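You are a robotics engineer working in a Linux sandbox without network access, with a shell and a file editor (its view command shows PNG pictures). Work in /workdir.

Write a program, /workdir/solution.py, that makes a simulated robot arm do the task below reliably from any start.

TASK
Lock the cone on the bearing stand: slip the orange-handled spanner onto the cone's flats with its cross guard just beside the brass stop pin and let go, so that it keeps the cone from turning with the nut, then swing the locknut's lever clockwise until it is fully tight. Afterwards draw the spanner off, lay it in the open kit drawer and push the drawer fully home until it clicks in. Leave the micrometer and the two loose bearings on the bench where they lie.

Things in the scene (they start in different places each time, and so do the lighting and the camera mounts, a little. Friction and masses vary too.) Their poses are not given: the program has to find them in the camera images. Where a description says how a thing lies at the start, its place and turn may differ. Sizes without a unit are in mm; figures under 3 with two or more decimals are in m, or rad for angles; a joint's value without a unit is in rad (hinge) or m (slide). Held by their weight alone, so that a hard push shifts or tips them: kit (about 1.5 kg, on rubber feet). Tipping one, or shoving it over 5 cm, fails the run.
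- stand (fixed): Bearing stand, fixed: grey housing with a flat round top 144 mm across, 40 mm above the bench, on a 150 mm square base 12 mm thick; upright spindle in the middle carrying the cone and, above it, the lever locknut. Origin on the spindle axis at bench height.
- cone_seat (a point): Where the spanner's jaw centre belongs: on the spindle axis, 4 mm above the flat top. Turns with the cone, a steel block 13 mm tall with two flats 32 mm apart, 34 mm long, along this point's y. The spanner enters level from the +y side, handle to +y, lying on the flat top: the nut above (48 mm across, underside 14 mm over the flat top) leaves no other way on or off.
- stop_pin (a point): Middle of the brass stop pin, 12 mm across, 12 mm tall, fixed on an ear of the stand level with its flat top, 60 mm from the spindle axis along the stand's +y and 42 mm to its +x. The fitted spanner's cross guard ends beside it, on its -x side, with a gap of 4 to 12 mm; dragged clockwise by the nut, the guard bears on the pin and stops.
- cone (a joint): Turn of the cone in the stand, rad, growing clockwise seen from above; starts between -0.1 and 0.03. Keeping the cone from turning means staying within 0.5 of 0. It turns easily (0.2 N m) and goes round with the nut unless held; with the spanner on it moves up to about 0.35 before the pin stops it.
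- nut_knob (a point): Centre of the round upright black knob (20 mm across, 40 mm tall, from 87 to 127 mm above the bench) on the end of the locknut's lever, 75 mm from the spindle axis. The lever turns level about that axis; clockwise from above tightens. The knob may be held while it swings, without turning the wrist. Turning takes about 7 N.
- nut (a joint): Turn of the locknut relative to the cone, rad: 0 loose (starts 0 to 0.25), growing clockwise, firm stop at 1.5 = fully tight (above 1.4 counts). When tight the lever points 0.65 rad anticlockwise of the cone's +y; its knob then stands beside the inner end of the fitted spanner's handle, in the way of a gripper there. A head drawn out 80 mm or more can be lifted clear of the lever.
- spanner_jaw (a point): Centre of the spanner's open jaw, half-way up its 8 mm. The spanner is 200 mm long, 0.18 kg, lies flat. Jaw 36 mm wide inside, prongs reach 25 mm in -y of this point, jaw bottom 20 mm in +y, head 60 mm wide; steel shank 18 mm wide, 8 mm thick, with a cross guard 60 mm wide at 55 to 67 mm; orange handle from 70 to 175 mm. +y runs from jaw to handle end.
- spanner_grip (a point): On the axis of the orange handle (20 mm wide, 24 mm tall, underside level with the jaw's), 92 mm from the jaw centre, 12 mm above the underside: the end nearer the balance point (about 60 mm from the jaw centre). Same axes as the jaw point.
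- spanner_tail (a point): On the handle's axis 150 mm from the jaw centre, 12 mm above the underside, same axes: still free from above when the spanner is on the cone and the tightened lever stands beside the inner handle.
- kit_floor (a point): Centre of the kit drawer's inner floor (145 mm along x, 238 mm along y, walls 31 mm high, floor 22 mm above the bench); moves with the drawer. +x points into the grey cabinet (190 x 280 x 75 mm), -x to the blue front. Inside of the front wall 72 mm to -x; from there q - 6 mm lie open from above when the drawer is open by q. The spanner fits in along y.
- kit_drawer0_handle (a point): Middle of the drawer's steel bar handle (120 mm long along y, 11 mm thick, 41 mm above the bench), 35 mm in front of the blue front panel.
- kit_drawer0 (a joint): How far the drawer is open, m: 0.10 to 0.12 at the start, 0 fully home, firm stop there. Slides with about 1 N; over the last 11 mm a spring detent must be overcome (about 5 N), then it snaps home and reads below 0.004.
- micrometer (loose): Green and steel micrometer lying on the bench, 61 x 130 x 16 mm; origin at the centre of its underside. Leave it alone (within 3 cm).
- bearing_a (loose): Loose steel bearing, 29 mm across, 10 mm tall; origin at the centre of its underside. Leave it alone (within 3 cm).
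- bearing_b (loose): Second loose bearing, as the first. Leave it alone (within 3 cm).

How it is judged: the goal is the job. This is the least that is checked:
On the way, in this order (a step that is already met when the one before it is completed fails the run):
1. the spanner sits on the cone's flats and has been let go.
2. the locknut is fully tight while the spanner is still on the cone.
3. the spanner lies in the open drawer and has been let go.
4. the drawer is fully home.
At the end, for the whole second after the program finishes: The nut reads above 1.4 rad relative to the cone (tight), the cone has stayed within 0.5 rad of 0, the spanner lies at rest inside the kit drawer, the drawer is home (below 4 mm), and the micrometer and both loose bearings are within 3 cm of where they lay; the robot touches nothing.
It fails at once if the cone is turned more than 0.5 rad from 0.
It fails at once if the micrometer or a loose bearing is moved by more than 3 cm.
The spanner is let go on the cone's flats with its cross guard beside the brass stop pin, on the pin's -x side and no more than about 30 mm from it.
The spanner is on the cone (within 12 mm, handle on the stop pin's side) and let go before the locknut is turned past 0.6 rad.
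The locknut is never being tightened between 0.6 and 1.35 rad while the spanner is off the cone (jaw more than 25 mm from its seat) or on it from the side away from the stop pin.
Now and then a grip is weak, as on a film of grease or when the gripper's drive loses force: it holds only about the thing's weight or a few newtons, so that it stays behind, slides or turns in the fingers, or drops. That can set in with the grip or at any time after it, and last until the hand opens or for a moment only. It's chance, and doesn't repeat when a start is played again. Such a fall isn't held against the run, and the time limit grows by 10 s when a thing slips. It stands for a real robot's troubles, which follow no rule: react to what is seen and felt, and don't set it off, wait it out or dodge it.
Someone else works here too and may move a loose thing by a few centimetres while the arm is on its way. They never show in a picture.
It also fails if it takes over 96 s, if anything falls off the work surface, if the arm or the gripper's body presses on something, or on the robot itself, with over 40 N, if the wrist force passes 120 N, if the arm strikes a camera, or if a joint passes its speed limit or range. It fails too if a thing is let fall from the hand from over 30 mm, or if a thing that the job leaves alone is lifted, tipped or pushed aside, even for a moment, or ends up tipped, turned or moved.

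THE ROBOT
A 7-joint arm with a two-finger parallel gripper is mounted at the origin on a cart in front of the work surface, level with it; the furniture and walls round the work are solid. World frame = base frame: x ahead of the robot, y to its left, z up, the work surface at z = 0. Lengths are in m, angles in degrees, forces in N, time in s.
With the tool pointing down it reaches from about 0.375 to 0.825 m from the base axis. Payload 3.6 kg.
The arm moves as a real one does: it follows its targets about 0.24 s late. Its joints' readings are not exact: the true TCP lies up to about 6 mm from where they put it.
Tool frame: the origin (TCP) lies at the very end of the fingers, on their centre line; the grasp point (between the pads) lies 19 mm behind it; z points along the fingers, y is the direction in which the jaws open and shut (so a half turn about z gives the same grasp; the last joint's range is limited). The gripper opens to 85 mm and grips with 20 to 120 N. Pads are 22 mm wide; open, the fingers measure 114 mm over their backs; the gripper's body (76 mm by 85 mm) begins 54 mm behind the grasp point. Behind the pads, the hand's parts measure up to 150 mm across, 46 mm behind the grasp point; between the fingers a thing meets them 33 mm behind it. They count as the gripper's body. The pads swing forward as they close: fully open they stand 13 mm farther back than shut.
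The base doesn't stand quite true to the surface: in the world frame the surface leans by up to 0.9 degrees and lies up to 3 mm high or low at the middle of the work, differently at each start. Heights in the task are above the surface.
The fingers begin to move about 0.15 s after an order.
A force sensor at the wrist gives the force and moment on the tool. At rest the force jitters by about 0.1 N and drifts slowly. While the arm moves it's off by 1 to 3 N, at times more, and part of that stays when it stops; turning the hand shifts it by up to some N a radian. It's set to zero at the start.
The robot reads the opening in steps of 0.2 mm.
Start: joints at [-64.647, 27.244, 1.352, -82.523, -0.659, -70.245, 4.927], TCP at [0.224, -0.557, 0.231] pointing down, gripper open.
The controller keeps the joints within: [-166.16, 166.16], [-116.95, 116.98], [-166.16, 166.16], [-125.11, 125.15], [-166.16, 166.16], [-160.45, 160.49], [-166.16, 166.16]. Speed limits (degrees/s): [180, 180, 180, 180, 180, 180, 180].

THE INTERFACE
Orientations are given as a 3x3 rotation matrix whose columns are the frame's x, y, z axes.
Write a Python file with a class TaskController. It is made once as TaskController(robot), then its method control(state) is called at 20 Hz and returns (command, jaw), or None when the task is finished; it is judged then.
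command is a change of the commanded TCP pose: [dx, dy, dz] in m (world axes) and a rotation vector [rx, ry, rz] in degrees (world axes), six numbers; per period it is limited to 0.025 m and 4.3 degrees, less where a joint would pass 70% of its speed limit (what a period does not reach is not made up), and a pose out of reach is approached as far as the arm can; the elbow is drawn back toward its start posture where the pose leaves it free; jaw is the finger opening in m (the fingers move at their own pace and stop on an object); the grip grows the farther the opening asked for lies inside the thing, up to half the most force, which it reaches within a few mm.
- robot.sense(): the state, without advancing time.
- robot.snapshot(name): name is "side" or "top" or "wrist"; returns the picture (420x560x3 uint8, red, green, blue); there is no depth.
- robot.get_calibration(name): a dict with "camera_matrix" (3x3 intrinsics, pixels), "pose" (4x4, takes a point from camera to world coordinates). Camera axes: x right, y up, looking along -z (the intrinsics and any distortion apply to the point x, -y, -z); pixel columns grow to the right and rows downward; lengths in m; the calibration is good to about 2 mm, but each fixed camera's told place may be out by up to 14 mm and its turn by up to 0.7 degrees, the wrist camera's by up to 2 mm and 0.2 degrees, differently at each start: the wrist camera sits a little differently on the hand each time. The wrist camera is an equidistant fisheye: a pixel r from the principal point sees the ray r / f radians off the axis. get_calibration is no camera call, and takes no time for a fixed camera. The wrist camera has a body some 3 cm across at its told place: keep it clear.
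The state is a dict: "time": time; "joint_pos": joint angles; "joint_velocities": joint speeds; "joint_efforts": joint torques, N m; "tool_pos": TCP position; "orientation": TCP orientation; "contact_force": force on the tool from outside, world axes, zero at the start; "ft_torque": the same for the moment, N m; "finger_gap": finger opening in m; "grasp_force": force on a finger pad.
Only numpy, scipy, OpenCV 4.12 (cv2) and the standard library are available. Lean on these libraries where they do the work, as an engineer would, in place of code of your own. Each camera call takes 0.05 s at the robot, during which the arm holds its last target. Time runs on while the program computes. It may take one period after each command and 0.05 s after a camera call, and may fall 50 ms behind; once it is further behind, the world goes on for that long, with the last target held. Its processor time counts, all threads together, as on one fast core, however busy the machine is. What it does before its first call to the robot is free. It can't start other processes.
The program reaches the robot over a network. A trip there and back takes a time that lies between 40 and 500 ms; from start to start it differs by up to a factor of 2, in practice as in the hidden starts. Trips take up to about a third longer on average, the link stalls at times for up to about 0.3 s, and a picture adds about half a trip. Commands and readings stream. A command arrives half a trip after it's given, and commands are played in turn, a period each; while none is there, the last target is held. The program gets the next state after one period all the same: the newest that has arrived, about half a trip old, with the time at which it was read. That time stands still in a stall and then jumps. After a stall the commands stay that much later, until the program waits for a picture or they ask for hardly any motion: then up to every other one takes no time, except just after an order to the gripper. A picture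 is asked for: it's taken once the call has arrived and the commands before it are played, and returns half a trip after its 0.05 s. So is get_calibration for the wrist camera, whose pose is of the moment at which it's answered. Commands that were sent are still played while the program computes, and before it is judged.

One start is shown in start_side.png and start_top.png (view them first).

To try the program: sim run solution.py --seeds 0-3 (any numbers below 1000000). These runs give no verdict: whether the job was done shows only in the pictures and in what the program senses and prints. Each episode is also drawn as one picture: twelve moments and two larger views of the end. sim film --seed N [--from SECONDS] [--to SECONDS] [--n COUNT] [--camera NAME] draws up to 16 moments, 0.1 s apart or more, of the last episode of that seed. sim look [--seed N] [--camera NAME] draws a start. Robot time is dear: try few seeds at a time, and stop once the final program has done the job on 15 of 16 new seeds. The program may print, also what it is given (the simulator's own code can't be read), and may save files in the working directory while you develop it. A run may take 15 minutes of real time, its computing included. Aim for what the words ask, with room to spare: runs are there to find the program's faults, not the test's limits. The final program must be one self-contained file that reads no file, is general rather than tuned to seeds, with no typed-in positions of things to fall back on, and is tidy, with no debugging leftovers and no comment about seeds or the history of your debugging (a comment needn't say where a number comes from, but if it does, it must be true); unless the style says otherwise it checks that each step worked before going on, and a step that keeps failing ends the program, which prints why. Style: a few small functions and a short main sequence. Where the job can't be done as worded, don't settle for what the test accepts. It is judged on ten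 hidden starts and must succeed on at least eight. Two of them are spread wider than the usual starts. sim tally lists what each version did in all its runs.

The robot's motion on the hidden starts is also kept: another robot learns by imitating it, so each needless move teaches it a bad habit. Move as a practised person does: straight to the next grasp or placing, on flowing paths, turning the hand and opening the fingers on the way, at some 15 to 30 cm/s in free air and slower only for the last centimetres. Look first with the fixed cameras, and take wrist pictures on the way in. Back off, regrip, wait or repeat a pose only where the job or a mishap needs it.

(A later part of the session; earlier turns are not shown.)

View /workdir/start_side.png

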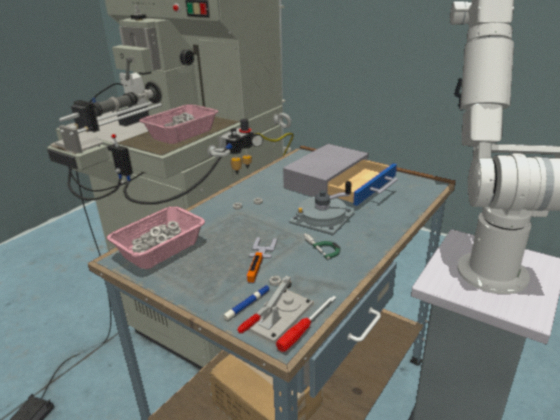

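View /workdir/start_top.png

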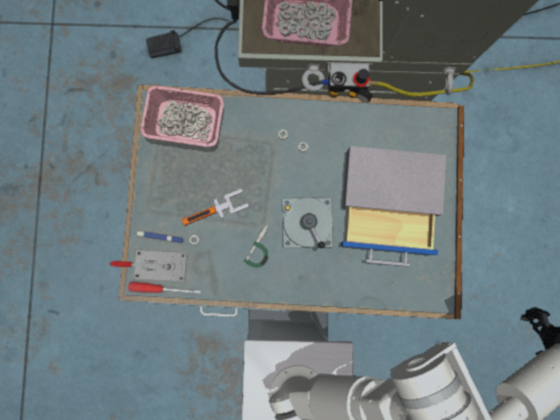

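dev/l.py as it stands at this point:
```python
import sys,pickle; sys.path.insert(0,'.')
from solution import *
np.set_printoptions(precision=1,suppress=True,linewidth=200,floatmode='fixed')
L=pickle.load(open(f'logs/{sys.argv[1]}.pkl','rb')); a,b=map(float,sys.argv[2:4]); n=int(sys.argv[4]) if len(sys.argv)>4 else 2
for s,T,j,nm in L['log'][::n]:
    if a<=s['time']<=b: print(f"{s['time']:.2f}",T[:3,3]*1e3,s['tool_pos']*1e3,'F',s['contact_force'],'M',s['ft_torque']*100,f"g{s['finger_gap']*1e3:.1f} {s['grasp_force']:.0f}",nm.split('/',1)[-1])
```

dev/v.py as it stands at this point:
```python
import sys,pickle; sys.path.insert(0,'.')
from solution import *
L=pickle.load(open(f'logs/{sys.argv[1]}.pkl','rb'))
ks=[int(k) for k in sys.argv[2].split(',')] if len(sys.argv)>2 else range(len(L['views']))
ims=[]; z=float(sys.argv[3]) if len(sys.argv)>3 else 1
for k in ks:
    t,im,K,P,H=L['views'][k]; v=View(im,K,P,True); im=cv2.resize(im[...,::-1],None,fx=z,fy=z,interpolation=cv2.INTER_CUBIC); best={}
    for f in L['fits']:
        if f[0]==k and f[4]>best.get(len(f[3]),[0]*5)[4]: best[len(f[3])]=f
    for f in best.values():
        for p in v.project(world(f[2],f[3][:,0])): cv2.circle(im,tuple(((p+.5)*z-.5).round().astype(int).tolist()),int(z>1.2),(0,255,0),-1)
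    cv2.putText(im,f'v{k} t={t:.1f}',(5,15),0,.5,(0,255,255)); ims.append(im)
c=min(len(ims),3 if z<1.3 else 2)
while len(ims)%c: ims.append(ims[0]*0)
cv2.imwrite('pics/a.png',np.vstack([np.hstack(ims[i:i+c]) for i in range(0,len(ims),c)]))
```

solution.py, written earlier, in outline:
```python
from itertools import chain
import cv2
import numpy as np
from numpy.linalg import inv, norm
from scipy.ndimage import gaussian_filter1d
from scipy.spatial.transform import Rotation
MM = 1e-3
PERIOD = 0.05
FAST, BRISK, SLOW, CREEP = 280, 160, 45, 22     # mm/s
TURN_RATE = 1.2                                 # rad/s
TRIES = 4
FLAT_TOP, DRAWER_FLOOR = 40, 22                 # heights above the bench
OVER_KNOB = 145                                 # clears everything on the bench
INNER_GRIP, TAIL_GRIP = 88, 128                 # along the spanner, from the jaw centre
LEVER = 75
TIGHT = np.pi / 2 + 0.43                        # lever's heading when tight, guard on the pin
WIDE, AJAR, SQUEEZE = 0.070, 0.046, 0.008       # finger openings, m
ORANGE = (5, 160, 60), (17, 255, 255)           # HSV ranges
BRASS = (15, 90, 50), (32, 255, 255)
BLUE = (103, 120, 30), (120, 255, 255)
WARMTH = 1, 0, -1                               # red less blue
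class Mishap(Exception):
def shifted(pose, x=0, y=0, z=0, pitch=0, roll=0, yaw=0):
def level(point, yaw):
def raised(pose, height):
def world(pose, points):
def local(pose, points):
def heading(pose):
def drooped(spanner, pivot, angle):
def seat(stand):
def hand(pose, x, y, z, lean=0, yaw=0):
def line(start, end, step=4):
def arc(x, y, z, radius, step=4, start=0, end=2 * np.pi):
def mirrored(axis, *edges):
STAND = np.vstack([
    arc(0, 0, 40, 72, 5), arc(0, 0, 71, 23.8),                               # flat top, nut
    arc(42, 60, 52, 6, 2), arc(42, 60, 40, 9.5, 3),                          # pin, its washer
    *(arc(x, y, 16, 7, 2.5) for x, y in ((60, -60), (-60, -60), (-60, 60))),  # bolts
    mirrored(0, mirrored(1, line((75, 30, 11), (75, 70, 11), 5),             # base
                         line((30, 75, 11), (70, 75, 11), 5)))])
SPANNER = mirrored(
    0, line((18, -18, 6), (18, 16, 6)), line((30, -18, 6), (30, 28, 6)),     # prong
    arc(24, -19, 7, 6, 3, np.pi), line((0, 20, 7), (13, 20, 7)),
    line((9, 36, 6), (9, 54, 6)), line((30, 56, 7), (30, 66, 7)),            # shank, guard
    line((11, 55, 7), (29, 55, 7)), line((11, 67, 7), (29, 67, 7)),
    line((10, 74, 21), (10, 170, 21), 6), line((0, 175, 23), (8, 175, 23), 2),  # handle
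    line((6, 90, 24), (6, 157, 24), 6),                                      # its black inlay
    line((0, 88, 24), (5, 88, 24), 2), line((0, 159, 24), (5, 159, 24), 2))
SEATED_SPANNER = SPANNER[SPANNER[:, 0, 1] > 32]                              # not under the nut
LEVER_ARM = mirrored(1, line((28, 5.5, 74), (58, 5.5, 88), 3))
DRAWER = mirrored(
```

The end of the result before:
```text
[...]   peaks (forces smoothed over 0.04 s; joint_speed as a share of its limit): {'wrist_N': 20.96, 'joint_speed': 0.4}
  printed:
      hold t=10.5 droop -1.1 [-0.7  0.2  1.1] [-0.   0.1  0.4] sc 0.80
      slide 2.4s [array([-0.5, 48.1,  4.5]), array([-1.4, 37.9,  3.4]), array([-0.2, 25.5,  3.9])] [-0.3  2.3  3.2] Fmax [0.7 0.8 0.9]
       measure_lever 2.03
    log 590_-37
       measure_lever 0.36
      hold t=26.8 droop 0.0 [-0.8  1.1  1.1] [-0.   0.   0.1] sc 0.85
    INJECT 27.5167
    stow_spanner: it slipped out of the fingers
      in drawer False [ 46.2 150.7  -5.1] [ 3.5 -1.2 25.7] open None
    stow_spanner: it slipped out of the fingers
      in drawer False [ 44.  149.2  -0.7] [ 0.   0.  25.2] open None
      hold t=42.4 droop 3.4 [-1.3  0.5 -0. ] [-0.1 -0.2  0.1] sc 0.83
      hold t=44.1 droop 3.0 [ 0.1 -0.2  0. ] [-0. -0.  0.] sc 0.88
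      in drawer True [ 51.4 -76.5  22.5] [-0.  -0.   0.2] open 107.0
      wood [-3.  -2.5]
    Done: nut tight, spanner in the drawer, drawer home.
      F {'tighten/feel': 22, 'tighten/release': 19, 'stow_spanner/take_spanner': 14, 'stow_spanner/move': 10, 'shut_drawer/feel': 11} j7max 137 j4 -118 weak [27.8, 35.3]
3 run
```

```bash
cd /workdir; python3 dev/l.py 663_36 24 26.5 2;echo; python3 dev/l.py 668_34 24.5 27 2; echo; python3 dev/l.py 663_36 32.5 35.5 3; echo;  python3 dev/l.py 590_-37 33 36 3; python3 dev/v.py 590_-37 6,7,8,9,10,11;  cp pics/a.png pics/b.png; python3 dev/v.py 663_36 4,5 1.7
```

View /workdir/pics/a.png

View /workdir/pics/b.png

```text
24.03 [696.0 161.7  48.1] [694.6 164.4  61.1] F [-0.5  1.3 -0.4] M [-4.9 -1.9  2.8] g46.0 0 take_spanner/move/feel
24.13 [696.0 161.7  48.0] [694.6 164.4  55.4] F [-0.7  1.6  0.1] M [-4.7 -0.8  3.5] g46.0 0 take_spanner/move/feel
24.23 [696.0 161.7  48.0] [694.7 164.4  51.8] F [-0.7  1.3  0.0] M [-5.9 -4.2  2.7] g46.0 0 take_spanner/move/feel
24.32 [696.0 161.7  48.0] [694.7 164.4  49.9] F [-0.4  1.1  0.3] M [-5.4 -2.5  3.2] g46.0 0 take_spanner/move/feel
24.43 [696.0 161.7  48.0] [694.7 164.4  48.8] F [-0.3  1.0  0.2] M [-3.7 -2.0  1.9] g46.0 0 take_spanner/grip
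24.52 [696.0 161.7  48.0] [694.7 164.4  48.3] F [-0.3  0.9  0.4] M [-3.8 -2.8  2.2] g46.0 0 take_spanner/grip
24.63 [696.0 161.7  48.0] [694.7 164.4  48.0] F [-0.1  1.1  0.4] M [-4.9 -3.1  3.3] g46.0 0 take_spanner/grip
24.73 [696.0 161.7  48.0] [694.7 164.4  47.8] F [0.1 1.2 0.6] M [-5.6 -3.3  3.3] g36.5 0 take_spanner/grip
24.82 [696.0 161.7  48.0] [694.7 164.4  47.6] F [1.1 1.1 0.6] M [ -2.5 -42.9   3.4] g22.6 1 take_spanner/grip
24.93 [696.1 161.8  48.0] [695.2 164.3  47.8] F [0.7 1.3 2.1] M [-22.8 -19.9  -0.6] g18.6 62 move/feel
25.03 [696.2 162.5  48.1] [695.2 164.3  47.6] F [0.8 1.6 4.2] M [-21.7 -26.7  -5.6] g18.6 62 move/feel
25.13 [696.8 164.7  48.5] [695.2 164.4  47.6] F [0.6 1.8 5.9] M [-24.2 -28.8  -6.5] g18.6 62 move/feel
25.23 [697.7 168.2  49.0] [695.2 164.4  47.5] F [-0.6  1.2  6.5] M [-36.6  -9.9  -9.0] g18.6 62 move/feel
25.33 [698.9 172.7  49.7] [695.2 164.4  47.5] F [-0.2 -0.1  5.7] M [-51.4 -20.6  -7.5] g18.6 62 move/feel
25.43 [700.2 178.1  50.2] [695.1 164.4  47.5] F [ 1.0 -0.2  3.8] M [-43.2 -44.9  -3.8] g18.6 62 move/feel
25.53 [701.7 184.7  50.5] [695.2 165.0  47.8] F [-0.1 -1.9 -0.4] M [-57.9 -22.4   4.8] g18.6 61 move/feel
25.63 [703.4 192.3  50.7] [696.2 171.3  48.2] F [ 1.1 -0.7  0.3] M [-28.8 -38.9  25.7] g18.6 61 move/feel
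25.73 [705.4 201.0  50.9] [697.7 178.8  49.0] F [ 1.3  0.6 -1.9] M [ -4.8 -40.2  28.2] g18.6 61 move/feel
25.83 [707.8 211.9  51.1] [699.2 185.0  49.6] F [ 1.3  0.6 -1.8] M [ -5.9 -34.2  26.5] g18.6 61 move/feel
25.93 [710.8 225.6  51.3] [700.9 192.2  50.0] F [ 0.7  1.0 -1.5] M [ -4.0 -32.0  23.8] g18.6 61 move/feel
26.02 [714.1 240.1  52.6] [702.4 199.9  50.2] F [-1.1  1.2 -2.0] M [9.8 2.7 0.9] g18.6 61 move/feel
26.13 [717.0 252.4  58.4] [705.0 210.9  50.4] F [ 0.8  0.4 -1.3] M [ 7.0 -4.2  2.5] g18.6 61 move/feel
26.23 [719.1 260.1  71.6] [708.0 223.0  50.9] F [-0.6  1.3 -1.3] M [ 9.0 -6.0  1.9] g18.6 61 move/feel
26.33 [720.7 264.1  90.8] [708.5 228.3  52.1] F [ -9.9 -12.3  -2.3] M [-215.2  155.7   15.8] g18.6 61 move/feel
26.43 [716.4 247.4  73.7] [709.4 228.3  54.4] F [-16.2 -27.7 -10.5] M [-532.6  292.9   16.6] g18.6 60 move/feel

24.54 [694.5 161.7  50.7] [694.6 161.5  80.1] F [ 1.2  1.9 -0.2] M [ 1.9 -0.9 -3.4] g46.0 0 take_spanner/move/feel
24.64 [694.5 161.7  47.3] [694.3 161.8  69.3] F [ 1.3  1.5 -0.4] M [ 1.8 -0.1 -2.9] g46.0 0 take_spanner/move/feel
24.74 [694.5 161.7  45.7] [694.1 162.3  60.6] F [ 1.2  1.1 -0.2] M [ 1.4  0.0 -1.4] g46.0 0 take_spanner/move/feel
24.84 [694.5 161.7  45.2] [694.0 162.7  54.2] F [1.0 2.1 0.4] M [ 1.9  0.5 -2.3] g46.0 0 take_spanner/move/feel
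24.94 [694.5 161.7  45.2] [693.9 163.1  49.9] F [ 1.3  2.7 -0.3] M [ 1.4  0.2 -1.8] g46.0 0 take_spanner/move/feel
25.04 [694.5 161.7  45.2] [694.0 163.0  47.4] F [1.1 2.1 0.1] M [ 3.1 -0.8 -2.1] g46.0 0 take_spanner/move/feel
25.14 [694.5 161.7  45.2] [694.0 162.8  46.1] F [1.4 1.9 0.1] M [ 1.6  0.3 -3.1] g46.0 0 take_spanner/grip
25.23 [694.5 161.7  45.2] [694.1 162.6  45.5] F [ 1.1  1.7 -0.0] M [ 3.1 -0.3 -2.3] g46.0 0 take_spanner/grip
25.34 [694.5 161.7  45.2] [694.1 162.5  45.2] F [1.4 2.0 0.1] M [ 2.1 -0.2 -2.4] g46.0 0 take_spanner/grip
25.44 [694.5 161.7  45.2] [694.1 162.5  45.0] F [1.3 1.7 0.0] M [ 2.0 -0.2 -3.2] g34.0 0 take_spanner/grip
25.54 [694.5 161.7  45.2] [694.6 162.4  45.0] F [3.8 2.3 1.9] M [  7.7 -33.2  14.1] g19.3 32 take_spanner/grip
25.63 [694.6 161.8  45.2] [694.7 162.4  45.0] F [3.4 2.0 2.4] M [ -7.1 -25.5   4.6] g18.6 62 move/feel
25.74 [694.7 162.6  45.4] [694.8 162.4  45.0] F [3.5 2.2 3.9] M [ -7.1 -23.7   5.6] g18.6 62 move/feel
25.84 [695.2 164.7  45.8] [694.8 162.4  44.9] F [3.6 2.3 5.3] M [-11.3 -26.7   6.2] g18.6 62 move/feel
25.94 [696.0 168.4  46.5] [694.8 162.4  44.8] F [3.0 1.8 5.8] M [-24.7 -10.8   6.9] g18.6 62 move/feel
26.04 [697.0 173.4  47.2] [694.8 162.4  44.8] F [3.5 1.5 5.3] M [-27.0 -24.0  10.1] g18.6 62 move/feel
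26.14 [698.2 179.6  47.7] [694.8 162.4  44.9] F [4.8 1.7 2.4] M [-19.4 -59.3  19.3] g18.6 62 move/feel
26.23 [699.6 186.9  47.9] [695.3 162.4  45.0] F [ 4.1  0.6 -1.0] M [-27.8 -49.1  22.3] g18.6 61 move/feel
26.34 [701.1 195.2  48.1] [696.0 164.0  45.4] F [ 2.0 -1.7 -2.1] M [-40.1 -18.2  28.2] g18.6 61 move/feel
26.43 [702.9 205.2  48.3] [697.6 174.4  45.9] F [ 4.2  0.9 -2.9] M [  1.3 -57.2  27.7] g18.6 61 move/feel
26.54 [705.2 218.0  48.5] [698.6 186.6  46.9] F [ 5.2  1.0 -2.9] M [ -3.5 -66.4  46.0] g18.6 61 move/feel
26.64 [707.8 232.7  49.1] [699.9 196.0  47.4] F [ 4.5  0.8 -2.5] M [ -4.4 -68.5  50.2] g18.6 61 move/feel
26.74 [710.4 246.4  52.7] [699.3 205.0  47.1] F [-0.3  0.9 -2.2] M [15.8 11.3 -9.2] g18.6 61 move/feel
26.83 [712.4 255.9  63.1] [703.2 215.5  47.6] F [ 0.8  2.3 -2.5] M [14.1 -1.5 -2.5] g18.6 61 move/feel
26.94 [713.9 260.9  80.6] [706.4 229.0  49.0] F [ 3.1  1.5 -3.5] M [-37.2  18.6   2.6] g18.6 61 move/feel

32.50 [534.0 246.4  78.4] [533.7 246.5  79.2] F [-0.4 -0.2 -0.1] M [ 1.7  0.4 -0.0] g70.0 0 take_spanner/move/feel
32.58 [534.1 245.0  68.7] [533.7 246.5  79.1] F [-0.2  0.0 -0.2] M [ 2.3  0.7 -1.0] g70.0 0 take_spanner/move/feel
32.80 [534.2 242.9  49.9] [533.6 246.3  77.8] F [-0.6 -0.4  0.0] M [ 1.8 -0.5 -1.1] g53.2 0 take_spanner/move/feel
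32.95 [534.3 242.1  31.9] [533.8 246.5  75.4] F [-0.7  0.0  0.4] M [ 0.3 -1.5  0.4] g46.0 0 take_spanner/move/feel
33.10 [534.3 242.1  18.7] [533.5 246.4  65.7] F [-0.1 -0.0  0.8] M [ 3.5  0.1 -1.8] g46.0 0 take_spanner/move/feel
33.25 [534.3 242.1  10.9] [534.0 243.4  49.6] F [-0.6 -0.5  0.6] M [-4.2 -4.7  0.0] g46.0 0 take_spanner/move/feel
33.40 [534.3 242.1   7.8] [533.9 242.8  33.4] F [-0.8  0.2  0.2] M [ 1.9 -2.3 -0.4] g46.0 0 take_spanner/move/feel
33.55 [534.3 242.1   7.3] [534.1 242.0  20.8] F [-0.5 -0.3 -0.3] M [ 1.8 -1.9 -0.5] g46.0 0 take_spanner/move/feel
33.70 [534.3 242.1   7.3] [534.5 241.0  12.8] F [-0.3  0.2 -0.1] M [-0.9 -1.9 -0.0] g46.0 0 take_spanner/move/feel
33.85 [534.3 242.1   7.3] [534.4 241.2   8.9] F [ 0.0 -0.4  0.5] M [ 1.8 -2.6 -0.6] g46.0 0 take_spanner/move/feel
34.00 [534.3 242.1   7.3] [534.2 241.6   7.5] F [-0.3 -0.1  0.4] M [ 2.5 -2.9 -0.7] g46.0 0 take_spanner/grip
34.15 [534.3 242.1   7.3] [533.8 241.8   7.0] F [-0.2  0.1  0.3] M [ 1.4 -3.3 -0.4] g46.0 0 take_spanner/grip
34.30 [534.3 242.1   7.3] [533.5 241.7   6.7] F [-0.4 -0.1  0.4] M [ 2.0 -3.4  0.5] g44.6 0 take_spanner/grip
34.45 [534.3 242.1   7.3] [533.2 241.6   6.4] F [-0.7 -0.5  0.3] M [ 4.8 -8.2 -0.7] g22.6 0 take_spanner/grip
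34.59 [534.3 242.1   8.9] [533.5 241.8   6.7] F [-0.4  0.4  4.3] M [ 19.1 -12.6  -0.3] g18.6 62 move/feel
34.75 [534.3 242.1  22.5] [533.2 241.6   6.5] F [0.9 0.2 1.5] M [ 13.3 -20.2   0.0] g19.8 12 move/feel
34.90 [534.3 242.1  51.3] [533.1 241.6   6.4] F [-0.5 -0.4  0.0] M [ 4.5 -1.5 -2.2] g19.8 8 move/feel
35.04 [534.3 242.1  84.3] [532.6 241.3   7.5] F [-0.4  0.2 -1.5] M [ 5.0 -9.4  0.8] g19.8 8 move/feel
35.20 [534.3 242.1 116.9] [532.7 241.2  23.1] F [-1.1 -0.1 -1.4] M [ 1.5  1.6 -2.3] g19.8 4 move/feel
35.35 [534.3 242.1 116.9] [534.0 241.9  50.0] F [-1.2 -0.9 -0.2] M [ 1.3 -3.0 -0.6] g7.9 0 find_spanner/let_go/release
35.50 [534.3 242.1 116.9] [534.4 242.1  80.7] F [-0.3  0.2  0.6] M [ 0.6 -0.9  0.1] g7.9 0 find_spanner/let_go/release

33.12 [434.5   6.8  92.2] [425.6  34.4 117.4] F [-0.1 -0.2 -0.4] M [ 1.0  1.0 -0.2] g46.6 0 take_spanner/move/feel
33.27 [440.0 -10.0  75.9] [429.0  28.7 110.0] F [ 0.2 -0.4  0.2] M [ 0.5  0.8 -0.6] g46.0 0 take_spanner/move/feel
33.42 [445.2 -25.9  59.6] [433.9  14.6  97.3] F [-1.1  0.6 -0.7] M [ 1.1 -0.8 -0.1] g46.0 0 take_spanner/move/feel
33.57 [448.5 -35.5  43.2] [437.7  -1.5  82.7] F [-0.8  0.1 -0.4] M [-1.8  1.8  0.3] g46.0 0 take_spanner/move/feel
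33.72 [449.2 -36.9  27.6] [442.6 -18.4  66.7] F [-0.6  0.5  0.2] M [-3.0 -1.2  0.9] g46.0 0 take_spanner/move/feel
33.87 [449.3 -36.1  16.1] [446.2 -31.6  50.5] F [ 0.0  0.2 -1.1] M [ 3.6 -1.6 -0.8] g46.0 0 take_spanner/move/feel
34.02 [449.3 -35.7   9.8] [450.3 -35.1  35.6] F [ 1.0 -0.0  0.1] M [-4.1 -0.5 -0.8] g46.0 0 take_spanner/move/feel
34.17 [449.3 -35.6   7.7] [450.5 -35.5  22.9] F [ 0.6  0.5 -0.8] M [-3.3  0.1 -0.9] g46.0 0 take_spanner/move/feel
34.33 [449.3 -35.6   7.6] [449.8 -35.2  14.1] F [ 0.0  0.4 -0.6] M [-3.7 -0.6  0.5] g46.0 0 take_spanner/move/feel
34.47 [449.3 -35.6   7.6] [449.6 -34.9  10.2] F [ 0.5  0.5 -0.2] M [-3.2 -0.3 -0.1] g46.0 0 take_spanner/move/feel
34.62 [449.3 -35.6   7.6] [449.5 -35.1   8.7] F [ 0.2  0.2 -0.3] M [-3.9  0.4 -0.5] g46.0 0 take_spanner/grip
34.77 [449.3 -35.6   7.6] [449.2 -35.1   8.2] F [ 0.4 -0.1 -0.4] M [-3.8  0.8 -0.3] g46.0 0 take_spanner/grip
34.92 [449.3 -35.6   7.6] [448.8 -35.0   7.9] F [ 0.6  0.1 -0.2] M [-3.4  0.2 -1.1] g28.9 0 take_spanner/grip
35.08 [449.3 -35.6   7.9] [448.8 -35.1   8.1] F [0.5 0.4 9.7] M [6.8 7.1 0.4] g18.6 62 move/feel
35.23 [449.3 -35.6  16.2] [448.6 -35.1   8.1] F [1.3 0.1 1.2] M [-7.4 -7.8  2.0] g18.9 48 move/feel
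35.37 [449.3 -35.4  40.9] [447.9 -35.0   8.0] F [ 0.7 -0.0 -0.7] M [-5.4 -4.5  1.6] g19.8 11 move/feel
35.52 [449.4 -35.3  73.6] [446.6 -34.7  13.8] F [-0.2  0.9 -1.5] M [-4.5  1.8  1.0] g19.8 9 move/feel
35.67 [449.4 -35.1  95.6] [448.2 -34.7  34.3] F [1.0 0.2 0.5] M [-2.6 -1.3 -0.1] g10.5 0 find_spanner/let_go/release
35.82 [449.4 -35.1  95.6] [448.9 -34.3  60.8] F [0.3 0.3 0.2] M [-0.7  0.5 -0.4] g7.9 0 find_spanner/let_go/release
35.97 [449.4 -35.1  95.6] [449.4 -32.7  83.0] F [-0.4 -0.5  0.4] M [-1.6  0.2 -0.6] g16.4 0 find_spanner/let_go/release
```

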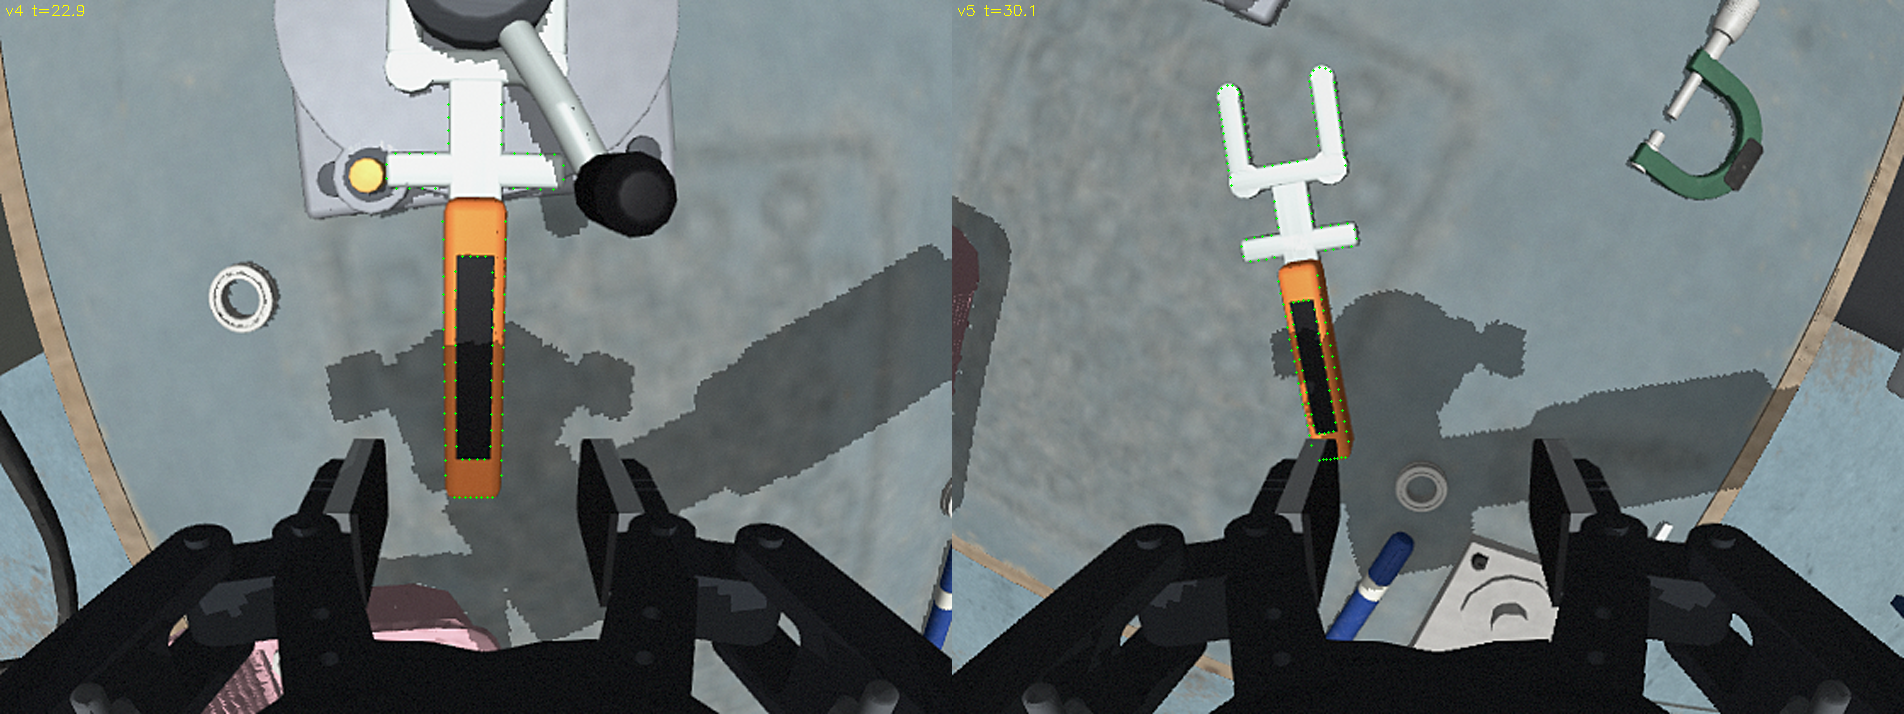

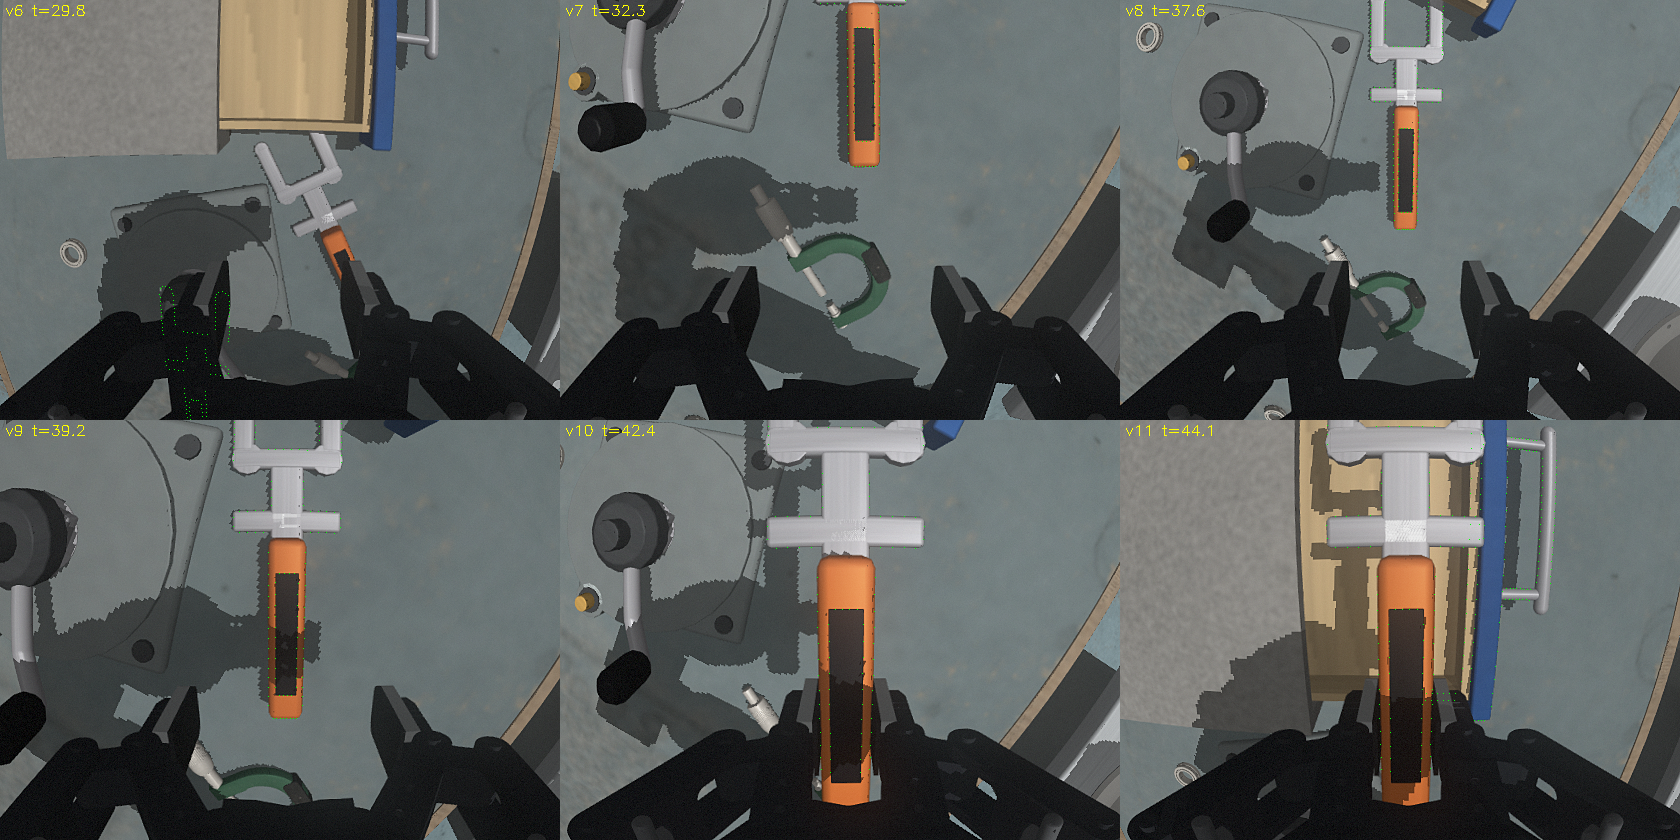

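```bash
cd /workdir; cat > dev/t11.py <<'E'
import sys,pickle,glob; sys.path.insert(0,'.')
from solution import *
np.set_printoptions(precision=0,suppress=True)
for fn in sorted(glob.glob('data/g*.pkl'))[::2]:
    d=pickle.load(open(fn,'rb')); o=[]
    vs=[View(d[n],d[n+'_cal']['camera_matrix'],d[n+'_cal']['pose'],False) for n in('top','side')]
    C=[]
    for v in vs:
        m=cv2.inRange(v.hsv,(160,40,90),(179,150,255)); m=cv2.morphologyEx(m,cv2.MORPH_CLOSE,np.ones((5,5)))
        cs=[c[:,0] for c in cv2.findContours(m,cv2.RETR_EXTERNAL,cv2.CHAIN_APPROX_NONE)[0] if len(c)>100]; C.append(max(cs,key=lambda c:c[:,1].mean()))
    for z in (50,60,70,80):
        a=vs[0].unproject(C[0],z)*1e3; b=vs[1].unproject(C[1],z)*1e3; o.append((z,int(b[:,1].min()-a[:,1].min()),int(b[:,0].max()-a[:,0].max())))
    a=vs[0].unproject(C[0],65)*1e3; print(a.min(0),a.max(0),o)
E
python3 dev/t11.py; sim film --seed 12 --from 25.6 --to 26.8 --n 4 --camera side
```

```text
[721. 238.  65.] [902. 479.  65.] [(50, 13, -26), (60, 27, -38), (70, 40, -50), (80, 54, -62)]
[701. 259.  65.] [874. 491.  65.] [(50, -29, 8), (60, -15, -2), (70, -1, -14), (80, 12, -25)]
[710. 246.  65.] [876. 476.  65.] [(50, -2, 4), (60, 11, -6), (70, 24, -18), (80, 38, -30)]
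[714. 242.  65.] [886. 474.  65.] [(50, -27, 37), (60, -13, 25), (70, 0, 13), (80, 13, 1)]
[716. 234.  65.] [889. 468.  65.] [(50, -16, 6), (60, -2, -5), (70, 11, -16), (80, 26, -28)]
[709. 244.  65.] [890. 483.  65.] [(50, 13, 1), (60, 27, -10), (70, 42, -22), (80, 56, -34)]
[712. 250.  65.] [893. 487.  65.] [(50, -23, 21), (60, -9, 8), (70, 4, -3), (80, 18, -15)]
[706. 259.  65.] [883. 494.  65.] [(50, -31, 26), (60, -16, 14), (70, -1, 1), (80, 13, -10)]
picture: /workdir/pics/part_1_12.png
```

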